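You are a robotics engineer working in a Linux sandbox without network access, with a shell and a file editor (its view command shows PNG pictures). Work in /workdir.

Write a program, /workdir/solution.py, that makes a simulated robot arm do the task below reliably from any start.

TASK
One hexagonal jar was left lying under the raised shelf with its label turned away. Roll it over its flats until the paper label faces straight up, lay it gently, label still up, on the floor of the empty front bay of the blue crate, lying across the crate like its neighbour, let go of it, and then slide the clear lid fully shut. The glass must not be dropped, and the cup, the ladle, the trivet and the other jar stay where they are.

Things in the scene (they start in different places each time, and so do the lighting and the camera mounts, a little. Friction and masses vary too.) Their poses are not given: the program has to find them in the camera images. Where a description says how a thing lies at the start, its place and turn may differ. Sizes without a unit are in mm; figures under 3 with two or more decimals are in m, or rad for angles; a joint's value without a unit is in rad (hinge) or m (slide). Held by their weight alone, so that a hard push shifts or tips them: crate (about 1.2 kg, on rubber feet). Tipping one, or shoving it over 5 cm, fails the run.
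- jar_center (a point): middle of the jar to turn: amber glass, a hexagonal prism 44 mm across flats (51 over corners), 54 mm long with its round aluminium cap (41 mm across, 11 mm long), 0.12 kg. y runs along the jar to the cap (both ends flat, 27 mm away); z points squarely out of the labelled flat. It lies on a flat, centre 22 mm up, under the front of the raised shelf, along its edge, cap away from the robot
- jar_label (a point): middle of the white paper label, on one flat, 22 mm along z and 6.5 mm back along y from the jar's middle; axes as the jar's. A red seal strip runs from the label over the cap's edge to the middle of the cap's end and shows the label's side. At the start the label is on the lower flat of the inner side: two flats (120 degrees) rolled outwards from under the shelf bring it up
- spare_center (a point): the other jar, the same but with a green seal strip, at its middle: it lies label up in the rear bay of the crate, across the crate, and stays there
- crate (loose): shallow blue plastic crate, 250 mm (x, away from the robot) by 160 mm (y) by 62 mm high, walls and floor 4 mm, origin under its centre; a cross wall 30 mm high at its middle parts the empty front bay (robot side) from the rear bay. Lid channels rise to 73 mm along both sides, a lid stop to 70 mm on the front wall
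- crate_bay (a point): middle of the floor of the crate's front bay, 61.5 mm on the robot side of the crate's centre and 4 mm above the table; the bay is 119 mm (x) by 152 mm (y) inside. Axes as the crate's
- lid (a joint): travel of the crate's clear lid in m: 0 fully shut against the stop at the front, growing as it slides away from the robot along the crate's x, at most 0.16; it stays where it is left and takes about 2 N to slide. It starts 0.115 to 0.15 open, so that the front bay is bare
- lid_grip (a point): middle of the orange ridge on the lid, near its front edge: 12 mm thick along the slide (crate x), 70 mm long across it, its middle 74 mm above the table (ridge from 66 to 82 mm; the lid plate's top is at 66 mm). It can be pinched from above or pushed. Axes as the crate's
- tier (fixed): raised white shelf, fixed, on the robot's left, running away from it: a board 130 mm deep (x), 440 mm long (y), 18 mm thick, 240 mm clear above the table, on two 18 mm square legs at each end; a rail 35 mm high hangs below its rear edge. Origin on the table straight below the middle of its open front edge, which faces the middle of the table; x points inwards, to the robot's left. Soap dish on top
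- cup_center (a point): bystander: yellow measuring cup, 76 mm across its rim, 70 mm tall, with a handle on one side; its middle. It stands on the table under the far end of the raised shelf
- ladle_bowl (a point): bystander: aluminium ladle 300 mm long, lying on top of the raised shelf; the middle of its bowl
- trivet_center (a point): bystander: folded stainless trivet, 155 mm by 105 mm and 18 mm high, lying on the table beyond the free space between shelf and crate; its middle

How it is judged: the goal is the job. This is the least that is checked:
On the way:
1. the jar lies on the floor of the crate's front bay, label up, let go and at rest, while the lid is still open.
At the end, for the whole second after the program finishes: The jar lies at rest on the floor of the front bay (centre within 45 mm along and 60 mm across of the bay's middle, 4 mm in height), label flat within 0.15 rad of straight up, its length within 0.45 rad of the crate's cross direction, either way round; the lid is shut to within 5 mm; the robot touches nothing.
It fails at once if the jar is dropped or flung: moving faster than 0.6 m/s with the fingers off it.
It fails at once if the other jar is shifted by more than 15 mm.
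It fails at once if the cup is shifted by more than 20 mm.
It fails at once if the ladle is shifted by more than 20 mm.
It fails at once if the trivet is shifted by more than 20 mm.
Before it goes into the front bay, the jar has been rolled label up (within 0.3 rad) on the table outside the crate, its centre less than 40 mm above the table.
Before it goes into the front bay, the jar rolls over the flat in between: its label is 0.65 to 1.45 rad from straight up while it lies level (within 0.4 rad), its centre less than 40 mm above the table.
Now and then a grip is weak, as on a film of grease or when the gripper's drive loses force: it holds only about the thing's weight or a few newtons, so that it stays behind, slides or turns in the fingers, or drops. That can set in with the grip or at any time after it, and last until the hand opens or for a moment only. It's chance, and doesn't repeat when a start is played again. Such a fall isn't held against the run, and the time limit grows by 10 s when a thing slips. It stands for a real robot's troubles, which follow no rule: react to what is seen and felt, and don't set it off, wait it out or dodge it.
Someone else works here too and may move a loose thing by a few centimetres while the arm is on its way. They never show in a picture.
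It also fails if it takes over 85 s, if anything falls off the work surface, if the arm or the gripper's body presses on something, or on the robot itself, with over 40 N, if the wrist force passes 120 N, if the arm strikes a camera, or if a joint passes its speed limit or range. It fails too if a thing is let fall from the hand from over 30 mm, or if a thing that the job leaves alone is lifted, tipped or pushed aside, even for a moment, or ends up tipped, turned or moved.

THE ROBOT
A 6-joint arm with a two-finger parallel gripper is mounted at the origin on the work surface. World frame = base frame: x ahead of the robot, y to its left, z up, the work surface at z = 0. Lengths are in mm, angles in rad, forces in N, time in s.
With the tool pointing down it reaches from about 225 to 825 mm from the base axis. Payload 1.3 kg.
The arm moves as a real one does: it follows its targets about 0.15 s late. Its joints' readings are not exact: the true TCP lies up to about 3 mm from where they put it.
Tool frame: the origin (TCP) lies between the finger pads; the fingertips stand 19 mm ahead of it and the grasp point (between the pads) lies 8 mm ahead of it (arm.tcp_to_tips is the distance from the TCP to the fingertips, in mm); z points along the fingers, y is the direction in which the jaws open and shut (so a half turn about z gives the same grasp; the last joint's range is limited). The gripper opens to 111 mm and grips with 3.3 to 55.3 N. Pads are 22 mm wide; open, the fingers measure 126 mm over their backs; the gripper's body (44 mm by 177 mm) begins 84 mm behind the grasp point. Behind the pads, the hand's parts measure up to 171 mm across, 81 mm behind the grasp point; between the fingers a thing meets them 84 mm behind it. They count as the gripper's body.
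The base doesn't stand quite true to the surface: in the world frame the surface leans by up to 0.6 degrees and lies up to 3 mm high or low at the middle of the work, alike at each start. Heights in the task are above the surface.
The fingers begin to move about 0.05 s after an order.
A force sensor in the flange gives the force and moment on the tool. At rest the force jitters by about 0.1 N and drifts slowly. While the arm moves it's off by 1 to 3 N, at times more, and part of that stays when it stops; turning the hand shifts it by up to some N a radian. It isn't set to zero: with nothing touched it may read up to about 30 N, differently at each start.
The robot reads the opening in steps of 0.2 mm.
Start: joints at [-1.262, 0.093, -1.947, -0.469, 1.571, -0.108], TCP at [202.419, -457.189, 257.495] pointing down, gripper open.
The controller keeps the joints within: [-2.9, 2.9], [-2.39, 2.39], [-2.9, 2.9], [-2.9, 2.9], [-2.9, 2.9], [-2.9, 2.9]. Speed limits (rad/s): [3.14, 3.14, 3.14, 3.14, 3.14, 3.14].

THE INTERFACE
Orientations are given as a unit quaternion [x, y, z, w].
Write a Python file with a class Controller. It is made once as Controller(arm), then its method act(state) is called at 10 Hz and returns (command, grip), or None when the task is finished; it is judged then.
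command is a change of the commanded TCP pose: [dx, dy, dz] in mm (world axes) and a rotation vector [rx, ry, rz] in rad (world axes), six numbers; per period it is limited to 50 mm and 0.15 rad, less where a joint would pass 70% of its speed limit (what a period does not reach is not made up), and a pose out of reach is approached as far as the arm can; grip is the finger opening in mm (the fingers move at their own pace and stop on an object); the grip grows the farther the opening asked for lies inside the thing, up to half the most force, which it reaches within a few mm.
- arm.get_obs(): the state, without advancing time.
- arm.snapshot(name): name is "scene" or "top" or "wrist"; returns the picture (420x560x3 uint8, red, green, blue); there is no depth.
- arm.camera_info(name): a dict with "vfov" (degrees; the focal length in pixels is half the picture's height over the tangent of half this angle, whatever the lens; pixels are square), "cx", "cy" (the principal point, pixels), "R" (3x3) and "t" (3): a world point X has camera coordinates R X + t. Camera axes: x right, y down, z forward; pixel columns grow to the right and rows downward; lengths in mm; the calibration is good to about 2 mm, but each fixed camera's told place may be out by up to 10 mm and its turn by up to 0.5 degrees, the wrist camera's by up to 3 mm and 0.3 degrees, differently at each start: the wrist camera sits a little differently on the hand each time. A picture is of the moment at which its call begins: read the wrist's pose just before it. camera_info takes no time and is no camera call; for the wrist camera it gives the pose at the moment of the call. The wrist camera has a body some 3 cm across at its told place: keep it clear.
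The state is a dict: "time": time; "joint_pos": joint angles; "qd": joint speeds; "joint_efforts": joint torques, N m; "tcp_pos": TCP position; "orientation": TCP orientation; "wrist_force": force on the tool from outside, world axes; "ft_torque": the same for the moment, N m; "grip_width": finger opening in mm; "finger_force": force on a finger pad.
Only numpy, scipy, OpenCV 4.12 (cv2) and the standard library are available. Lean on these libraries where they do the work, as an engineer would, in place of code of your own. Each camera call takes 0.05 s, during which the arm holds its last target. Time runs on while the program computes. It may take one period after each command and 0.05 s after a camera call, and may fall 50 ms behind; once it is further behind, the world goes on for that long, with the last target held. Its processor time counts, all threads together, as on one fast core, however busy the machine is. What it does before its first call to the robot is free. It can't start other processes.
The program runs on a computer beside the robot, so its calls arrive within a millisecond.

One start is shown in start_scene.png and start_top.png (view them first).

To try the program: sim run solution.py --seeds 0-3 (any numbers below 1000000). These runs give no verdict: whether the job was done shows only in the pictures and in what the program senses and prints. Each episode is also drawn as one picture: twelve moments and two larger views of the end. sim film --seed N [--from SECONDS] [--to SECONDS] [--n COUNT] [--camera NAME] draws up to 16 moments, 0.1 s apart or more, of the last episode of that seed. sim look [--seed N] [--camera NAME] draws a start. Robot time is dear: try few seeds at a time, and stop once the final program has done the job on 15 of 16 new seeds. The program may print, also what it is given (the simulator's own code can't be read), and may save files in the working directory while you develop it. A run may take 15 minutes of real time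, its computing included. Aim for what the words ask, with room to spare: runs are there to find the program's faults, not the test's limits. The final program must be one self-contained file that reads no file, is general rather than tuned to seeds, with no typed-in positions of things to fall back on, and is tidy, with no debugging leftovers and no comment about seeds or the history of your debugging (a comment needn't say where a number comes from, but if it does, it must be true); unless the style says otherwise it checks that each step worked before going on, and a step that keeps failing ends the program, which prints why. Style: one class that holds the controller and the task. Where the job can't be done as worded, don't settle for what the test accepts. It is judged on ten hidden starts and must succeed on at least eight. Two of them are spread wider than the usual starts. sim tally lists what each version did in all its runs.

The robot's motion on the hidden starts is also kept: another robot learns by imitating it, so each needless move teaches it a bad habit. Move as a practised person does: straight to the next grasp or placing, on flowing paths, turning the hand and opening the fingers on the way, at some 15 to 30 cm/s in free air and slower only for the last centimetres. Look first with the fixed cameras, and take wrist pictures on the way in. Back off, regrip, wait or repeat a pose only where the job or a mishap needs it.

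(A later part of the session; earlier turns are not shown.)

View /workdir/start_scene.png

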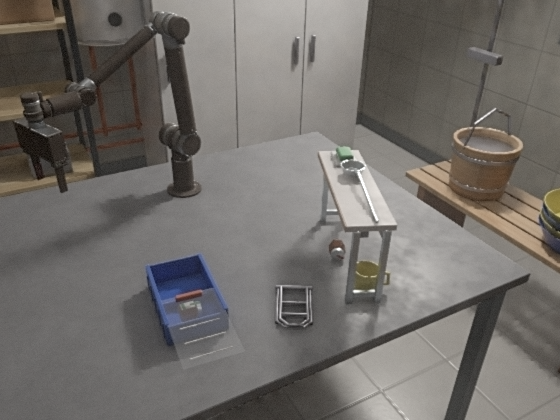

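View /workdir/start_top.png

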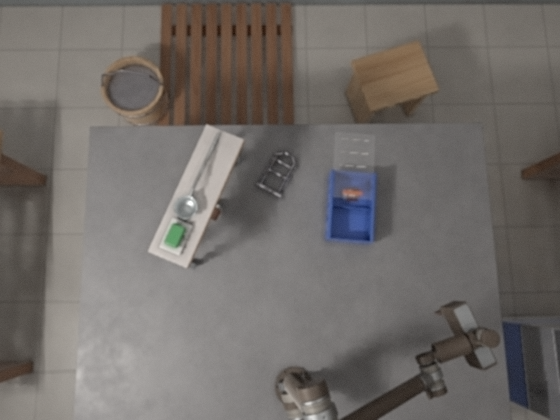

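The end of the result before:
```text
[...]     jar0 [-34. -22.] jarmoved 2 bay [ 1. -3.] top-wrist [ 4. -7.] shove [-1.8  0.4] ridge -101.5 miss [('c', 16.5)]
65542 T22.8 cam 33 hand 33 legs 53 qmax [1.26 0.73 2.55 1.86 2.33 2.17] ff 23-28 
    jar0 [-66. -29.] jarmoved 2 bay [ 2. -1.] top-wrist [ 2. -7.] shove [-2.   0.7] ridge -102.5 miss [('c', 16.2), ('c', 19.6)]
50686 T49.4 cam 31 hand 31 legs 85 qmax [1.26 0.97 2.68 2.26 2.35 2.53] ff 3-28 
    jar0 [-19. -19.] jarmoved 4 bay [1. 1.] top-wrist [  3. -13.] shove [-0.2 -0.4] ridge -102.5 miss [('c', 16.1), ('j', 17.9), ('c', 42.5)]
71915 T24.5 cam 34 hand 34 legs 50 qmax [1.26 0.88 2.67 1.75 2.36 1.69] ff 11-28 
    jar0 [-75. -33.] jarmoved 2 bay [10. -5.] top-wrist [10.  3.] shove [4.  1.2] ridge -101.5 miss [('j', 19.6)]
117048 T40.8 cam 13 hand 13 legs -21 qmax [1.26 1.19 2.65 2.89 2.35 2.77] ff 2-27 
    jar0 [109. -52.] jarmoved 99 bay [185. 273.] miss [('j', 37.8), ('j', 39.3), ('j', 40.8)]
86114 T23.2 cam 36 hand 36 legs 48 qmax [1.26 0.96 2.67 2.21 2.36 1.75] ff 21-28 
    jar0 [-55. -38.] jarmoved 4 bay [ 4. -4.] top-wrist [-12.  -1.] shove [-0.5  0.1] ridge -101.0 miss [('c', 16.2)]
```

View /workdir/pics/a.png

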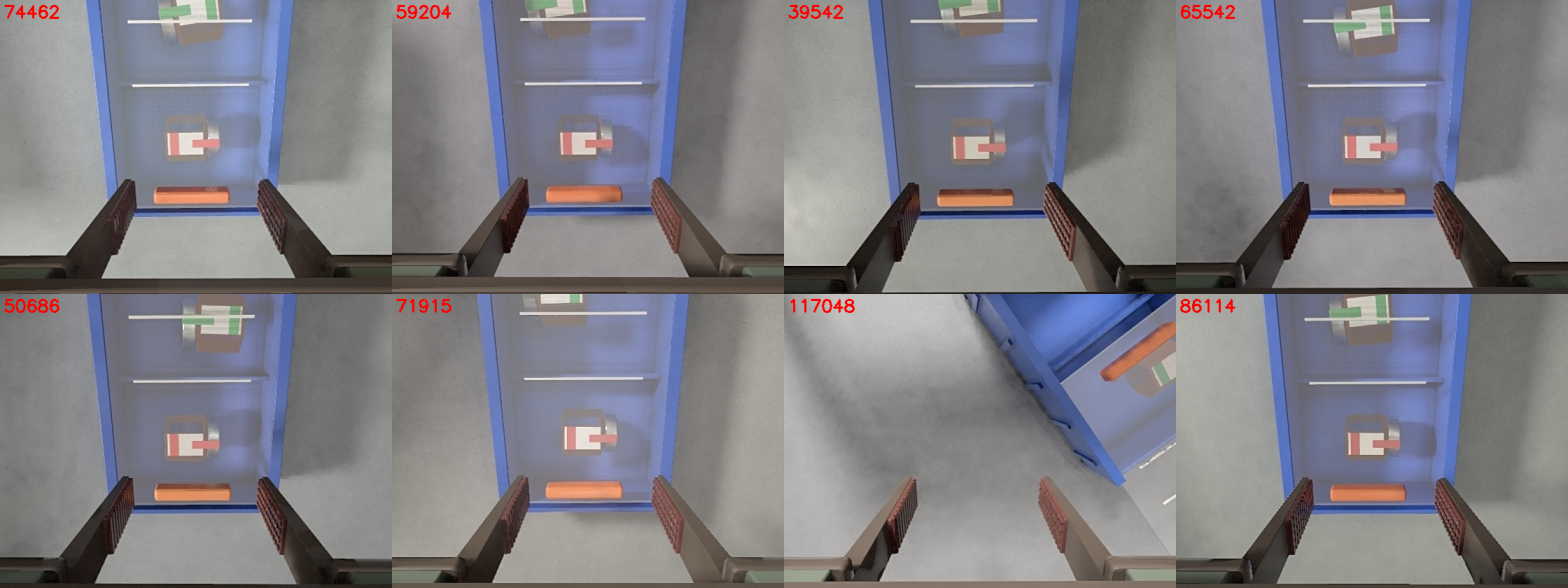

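```bash
cd /workdir; grep drawn out.txt; python3 - <<'E'
import pickle
for t in (117048,50686,71915):
    p=pickle.load(open(f'data/run_{t}.pkl','rb'))[1][3]['pre']; print(p)
E
python3 show.py 50686 l 12.5 19; python3 show.py 50686 p 14 39; cp pics/a.png pics/b.png; python3 show.py 71915 p 7 25
```

View /workdir/pics/b.png

View /workdir/pics/a.png

View /workdir/pics/film_24_10.png

```text
seed 4 drawn, picture: /workdir/pics/film_24_4.png
seed 5 drawn, picture: /workdir/pics/film_24_5.png
seed 6 drawn, picture: /workdir/pics/film_24_6.png
seed 7 drawn, picture: /workdir/pics/film_24_7.png
seed 8 drawn, picture: /workdir/pics/film_24_8.png
seed 9 drawn, picture: /workdir/pics/film_24_9.png
seed 10 drawn, picture: /workdir/pics/film_24_10.png
seed 11 drawn, picture: /workdir/pics/film_24_11.png
{'jar': array([ 4.76911902e+02,  1.72015792e+02, -3.60000000e-01]), 'label': -2, 'jar_seen': False, 'crate': array([ 4.94701241e+02, -1.82668464e+02,  1.74704111e-01]), 'shelf': array([ 4.85e+02,  1.95e+02, -3.60e-01]), 'trivet': array([765., -20.]), 'ridge_x': np.float64(32.5)}
{'jar': array([ 4.36444832e+02,  2.44300397e+02, -2.40000000e-01]), 'label': -2, 'jar_seen': False, 'crate': array([ 5.33353932e+02, -3.06357418e+02, -9.16347533e-02]), 'shelf': array([ 4.45e+02,  2.70e+02, -2.40e-01]), 'trivet': array([755.,   5.]), 'ridge_x': np.float64(35.5)}
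{'jar': array([ 5.34947107e+02,  2.14770645e+02, -4.40000000e-01]), 'label': -2, 'jar_seen': False, 'crate': array([ 4.72129103e+02, -2.56888014e+02,  1.98600744e-01]), 'shelf': array([ 6.4e+02,  2.1e+02, -4.4e-01]), 'trivet': array([695.,  10.]), 'ridge_x': np.float64(51.0)}
12.55 stow_jar/take_jar/settle           440 -46 18 -0.67 -0.43 | 3.8 -4.8 3.8 | F 8.7 4.9 -1.5 | w 83.9 f 0.0
12.65 stow_jar/take_jar/settle           440 -45 18 -0.67 -0.53 | 4.0 -5.4 3.7 | F 8.1 4.5 -1.3 | w 83.9 f 0.0
12.80 stow_jar/take_jar/settle           440 -43 19 -0.67 -0.61 | 3.9 -7.3 3.3 | F 9.0 4.1 -1.5 | w 83.9 f 0.0
12.90 stow_jar/take_jar/settle           440 -45 19 -0.67 -0.64 | 4.0 -5.7 3.0 | F 9.7 5.5 -2.6 | w 83.9 f 0.0
13.00 stow_jar/take_jar/wait_for_fingers 441 -46 20 -0.66 -0.66 | 2.7 -4.6 2.0 | F 9.5 4.8 -2.7 | w 83.9 f 0.0
13.10 stow_jar/take_jar/wait_for_fingers 442 -47 21 -0.66 -0.66 | 1.5 -3.4 1.1 | F 8.4 5.3 -2.9 | w 80.5 f 0.0
13.20 stow_jar/take_jar/wait_for_fingers 443 -48 21 -0.66 -0.66 | 0.8 -2.8 0.7 | F 8.8 5.6 -3.2 | w 66.8 f 0.0
13.30 stow_jar/take_jar/wait_for_fingers 444 -48 22 -0.66 -0.66 | 0.2 -2.3 0.3 | F 9.2 6.2 -1.5 | w 54.0 f 27.6
13.40 stow_jar/roll                      444 -49 22 -0.66 -0.67 | -1.1 -3.9 1.4 | F 9.0 5.1 -2.5 | w 54.0 f 27.6
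13.50 stow_jar/roll                      444 -49 22 -0.66 -0.67 | -2.5 -5.0 2.3 | F 9.0 4.9 -2.5 | w 54.0 f 27.6
13.60 stow_jar/roll                      446 -51 22 -0.66 -0.65 | -6.1 -5.5 2.9 | F 8.7 5.6 -0.3 | w 54.0 f 27.6
13.70 stow_jar/roll                      446 -52 22 -0.66 -0.62 | -7.9 -6.0 3.8 | F 7.2 7.3 5.8 | w 54.0 f 27.7
13.80 stow_jar/roll                      444 -52 20 -0.67 -0.55 | -7.0 -7.3 6.0 | F 9.6 6.6 -1.8 | w 54.0 f 8.7
13.90 stow_jar/roll                      443 -54 21 -0.67 -0.47 | -7.4 -7.4 5.5 | F 9.7 6.7 -0.5 | w 54.0 f 27.6
14.00 stow_jar/roll                      441 -56 21 -0.67 -0.38 | -7.5 -7.3 4.5 | F 9.6 5.7 -0.4 | w 54.0 f 27.7
14.10 stow_jar/roll                      440 -58 22 -0.67 -0.29 | -7.5 -7.0 3.4 | F 8.4 5.8 -0.2 | w 54.0 f 27.7
14.20 stow_jar/roll                      438 -60 22 -0.67 -0.19 | -7.6 -6.9 2.4 | F 8.4 5.2 1.1 | w 54.0 f 27.6
14.30 stow_jar/roll                      437 -63 23 -0.67 -0.10 | -7.2 -6.4 1.1 | F 9.7 5.4 -1.5 | w 54.0 f 27.7
14.40 stow_jar/roll                      436 -65 25 -0.67 -0.00 | -7.7 -5.3 -2.1 | F 9.0 4.7 -1.2 | w 54.0 f 27.7
14.50 stow_jar/roll/settle               434 -69 25 -0.67 0.08 | -5.6 -1.3 -1.8 | F 9.1 4.7 -0.3 | w 54.0 f 27.6
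14.60 stow_jar/roll/settle               432 -73 24 -0.67 0.17 | -3.7 2.3 -0.8 | F 8.4 4.6 -0.7 | w 54.0 f 27.7
14.70 stow_jar/roll/settle               430 -77 22 -0.68 0.26 | -1.7 6.3 0.2 | F 7.9 3.5 -1.2 | w 54.0 f 27.6
14.80 stow_jar/roll/settle               429 -78 22 -0.68 0.31 | -0.7 7.7 0.8 | F 8.2 4.5 -0.7 | w 54.0 f 27.6
14.90 stow_jar/lay_in_bay/move           428 -79 22 -0.68 0.34 | 1.9 -2.1 20.9 | F 7.0 2.9 -1.1 | w 54.0 f 27.7
15.05 stow_jar/lay_in_bay/move           428 -76 23 -0.67 0.37 | 4.0 -16.6 39.9 | F 7.4 3.3 -0.4 | w 54.0 f 27.6
15.15 stow_jar/lay_in_bay/move           428 -75 23 -0.67 0.37 | 6.6 -28.5 59.3 | F 8.8 3.6 -1.1 | w 54.0 f 27.7
15.25 stow_jar/lay_in_bay/move           427 -77 30 -0.69 0.37 | 9.3 -37.2 72.4 | F 8.1 3.8 -1.6 | w 54.0 f 27.6
15.35 stow_jar/lay_in_bay/move           427 -82 42 -0.72 0.37 | 11.6 -42.8 79.9 | F 7.8 5.9 -2.2 | w 54.0 f 27.6
15.45 stow_jar/lay_in_bay/move           429 -91 60 -0.76 0.37 | 14.0 -58.8 62.4 | F 6.8 4.1 -0.2 | w 54.0 f 27.6
15.55 stow_jar/lay_in_bay/move           432 -102 78 -0.81 0.38 | 16.4 -73.3 43.5 | F 8.3 4.9 0.7 | w 54.0 f 27.6
15.65 stow_jar/lay_in_bay/move           434 -114 96 -0.86 0.38 | 18.4 -86.2 26.5 | F 8.9 4.2 -0.4 | w 54.0 f 27.6
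15.75 stow_jar/lay_in_bay/move           438 -128 108 -0.93 0.37 | 28.5 -90.9 14.1 | F 8.2 1.4 -0.2 | w 54.0 f 27.6
15.90 stow_jar/lay_in_bay/move           442 -155 116 -1.04 0.37 | 38.8 -82.4 5.7 | F 7.8 1.1 -0.6 | w 54.0 f 27.6
16.00 stow_jar/lay_in_bay/move           447 -175 119 -1.13 0.37 | 47.8 -81.7 2.7 | F 6.8 1.5 -0.8 | w 54.0 f 27.6
16.10 stow_jar/lay_in_bay/move           455 -196 120 -1.22 0.37 | 53.8 -79.4 2.1 | F 4.6 2.6 -1.0 | w 54.0 f 27.6
16.25 stow_jar/lay_in_bay/move           468 -222 120 -1.34 0.37 | 54.2 -72.6 1.7 | F 5.3 1.4 0.6 | w 54.0 f 27.6
16.35 stow_jar/lay_in_bay/settle         479 -237 120 -1.41 0.37 | 43.4 -56.9 2.1 | F 6.0 1.8 -0.5 | w 54.0 f 27.6
16.45 stow_jar/lay_in_bay/settle         492 -255 120 -1.49 0.37 | 30.5 -39.3 2.1 | F 5.3 1.0 -1.2 | w 54.0 f 27.6
16.55 stow_jar/lay_in_bay/settle         504 -271 120 -1.56 0.37 | 18.8 -23.0 2.1 | F 5.2 0.2 -0.7 | w 54.0 f 27.6
16.65 stow_jar/lay_in_bay/set_down/move  512 -283 120 -1.61 0.37 | 10.1 -11.2 -10.9 | F 5.0 0.0 -1.5 | w 54.0 f 27.7
16.80 stow_jar/lay_in_bay/set_down/move  519 -291 121 -1.65 0.38 | 3.7 -3.0 -24.1 | F 4.1 0.5 0.4 | w 54.0 f 27.6
16.90 stow_jar/lay_in_bay/set_down/move  520 -293 119 -1.65 0.38 | 2.2 -1.1 -35.2 | F 4.4 0.6 -0.2 | w 54.0 f 27.7
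17.00 stow_jar/lay_in_bay/set_down/move  522 -294 115 -1.65 0.38 | 1.0 0.0 -43.7 | F 4.4 -0.0 1.1 | w 54.0 f 27.6
17.10 stow_jar/lay_in_bay/set_down/move  523 -295 107 -1.66 0.38 | -0.3 1.3 -48.8 | F 4.2 1.6 1.2 | w 54.0 f 27.6
17.20 stow_jar/lay_in_bay/set_down/move  524 -296 97 -1.66 0.38 | -1.7 2.7 -51.5 | F 4.7 0.6 0.1 | w 54.0 f 27.6
17.30 stow_jar/lay_in_bay/set_down/move  525 -297 85 -1.66 0.38 | -2.2 3.2 -52.2 | F 4.6 0.4 -0.0 | w 54.0 f 27.6
17.40 stow_jar/lay_in_bay/set_down/move  525 -297 72 -1.66 0.38 | -2.2 3.3 -42.3 | F 5.5 1.7 -0.2 | w 54.0 f 27.6
17.50 stow_jar/lay_in_bay/set_down/move  525 -296 60 -1.66 0.38 | -2.1 3.2 -32.3 | F 4.1 -1.2 -0.6 | w 54.0 f 27.7
17.60 stow_jar/lay_in_bay/set_down/move  526 -297 51 -1.66 0.39 | -3.4 3.4 -26.2 | F 0.3 1.1 7.0 | w 54.0 f 27.6
17.70 stow_jar/let_go/wait_for_fingers   531 -297 50 -1.66 0.42 | 0.0 0.0 0.0 | F 0.4 1.9 16.2 | w 54.0 f 27.6
17.80 stow_jar/let_go/wait_for_fingers   525 -297 38 -1.66 0.39 | 5.7 0.2 12.4 | F 4.3 -2.3 -4.8 | w 57.4 f 0.0
17.90 stow_jar/find_jar/rise/move        530 -297 44 -1.66 0.41 | 1.2 -0.1 29.9 | F 4.5 0.3 5.8 | w 70.7 f 0.0
18.05 stow_jar/find_jar/rise/move        530 -296 45 -1.66 0.41 | 1.0 -1.0 52.9 | F 4.8 0.7 0.7 | w 75.8 f 0.0
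18.15 stow_jar/find_jar/rise/move        530 -296 49 -1.66 0.42 | 0.7 -1.1 72.6 | F 4.4 0.6 -0.0 | w 76.0 f 0.0
18.25 stow_jar/find_jar/move             530 -296 60 -1.66 0.42 | 0.4 -0.9 68.6 | F 4.5 -0.2 -0.2 | w 76.0 f 0.0
18.35 stow_jar/find_jar/move             530 -296 76 -1.66 0.42 | 0.9 -0.9 59.1 | F 3.3 1.3 1.3 | w 76.0 f 0.0
18.45 stow_jar/find_jar/move             529 -297 95 -1.66 0.40 | 1.6 0.1 47.3 | F 4.9 -0.4 1.6 | w 76.0 f 0.0
18.55 stow_jar/find_jar/settle           529 -299 111 -1.67 0.36 | 2.2 2.1 30.7 | F 4.8 -0.0 1.2 | w 76.0 f 0.0
18.65 stow_jar/find_jar/settle           529 -299 123 -1.67 0.29 | 1.8 2.4 18.9 | F 5.3 0.4 0.7 | w 76.0 f 0.0
18.75 stow_jar/find_jar/settle           529 -299 131 -1.67 0.21 | 1.5 2.3 10.8 | F 5.0 -0.5 0.6 | w 76.0 f 0.0
18.85 stow_jar/find_jar/settle           530 -298 136 -1.67 0.15 | 1.3 1.3 5.7 | F 5.7 0.8 0.8 | w 76.0 f 0.0
18.95 stow_jar/take_jar/approach/move    530 -296 139 -1.66 0.12 | -22.4 4.3 -6.8 | F 5.1 0.3 0.4 | w 76.0 f 0.0
15.8 crate True [ 583.79 -299.74   -0.09] 35.5
16.1 crate False [ 583.79 -299.74   -0.09] 35.5
16.6 crate True [ 583.9  -298.36   -0.08] -14.5
17.9 jar False L0 [ 530.81 -296.87   -1.66]
18.9 jar True LNone [ 484.39 -286.88   -1.68]
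19.9 jar True LNone [ 485.27 -287.15   -1.68]
20.1 jar True LNone [ 485.18 -287.1    -1.68]
20.8 jar True LNone [ 485.18 -287.1    -1.68]
24.6 jar True LNone [ 335.38 -183.44   -0.24]
25.2 jar True LNone [ 335.38 -183.44   -0.24]
27.6 jar True LNone [ 324.85 -197.46   -0.21]
28.8 jar True LNone [ 324.85 -197.46   -0.21]
31.2 jar True LNone [ 311.07 -223.33   -0.21]
32.4 jar True LNone [ 311.07 -223.33   -0.21]
34.8 jar True LNone [ 297.86 -248.48   -0.22]
35.9 jar True LNone [ 297.86 -248.48   -0.22]
38.2 jar True L-1 [ 284.57 -274.58   -0.26]
7.4 jar True L-2 [403.97  10.6   -0.46]
8.7 jar True L-2 [403.97  10.6   -0.46]
11.2 jar True L-1 [393.66 -18.56  -0.47]
12.5 jar True LNone [393.66 -18.56  -0.47]
15.1 jar True L0 [383.44 -48.75  -0.47]
15.7 jar True L0 [383.44 -48.75  -0.47]
17.1 crate True [ 469.6  -259.32    0.2 ] 51.0
17.4 crate True [ 469.2  -259.54    0.2 ] 51.0
18.0 crate True [ 469.23 -259.64    0.19] 47.5
19.6 jar False L0 [ 412.13 -273.68   -1.37]
20.6 jar True L0 [ 412.03 -274.84   -1.4 ]
20.9 crate True [ 469.12 -258.18    0.2 ] 47.5
21.3 crate True [ 469.63 -258.09    0.2 ] 46.5
21.6 crate True [ 461.89 -260.06    0.2 ] 46.5
24.5 crate True [ 465.89 -258.88    0.2 ] -101.5
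```

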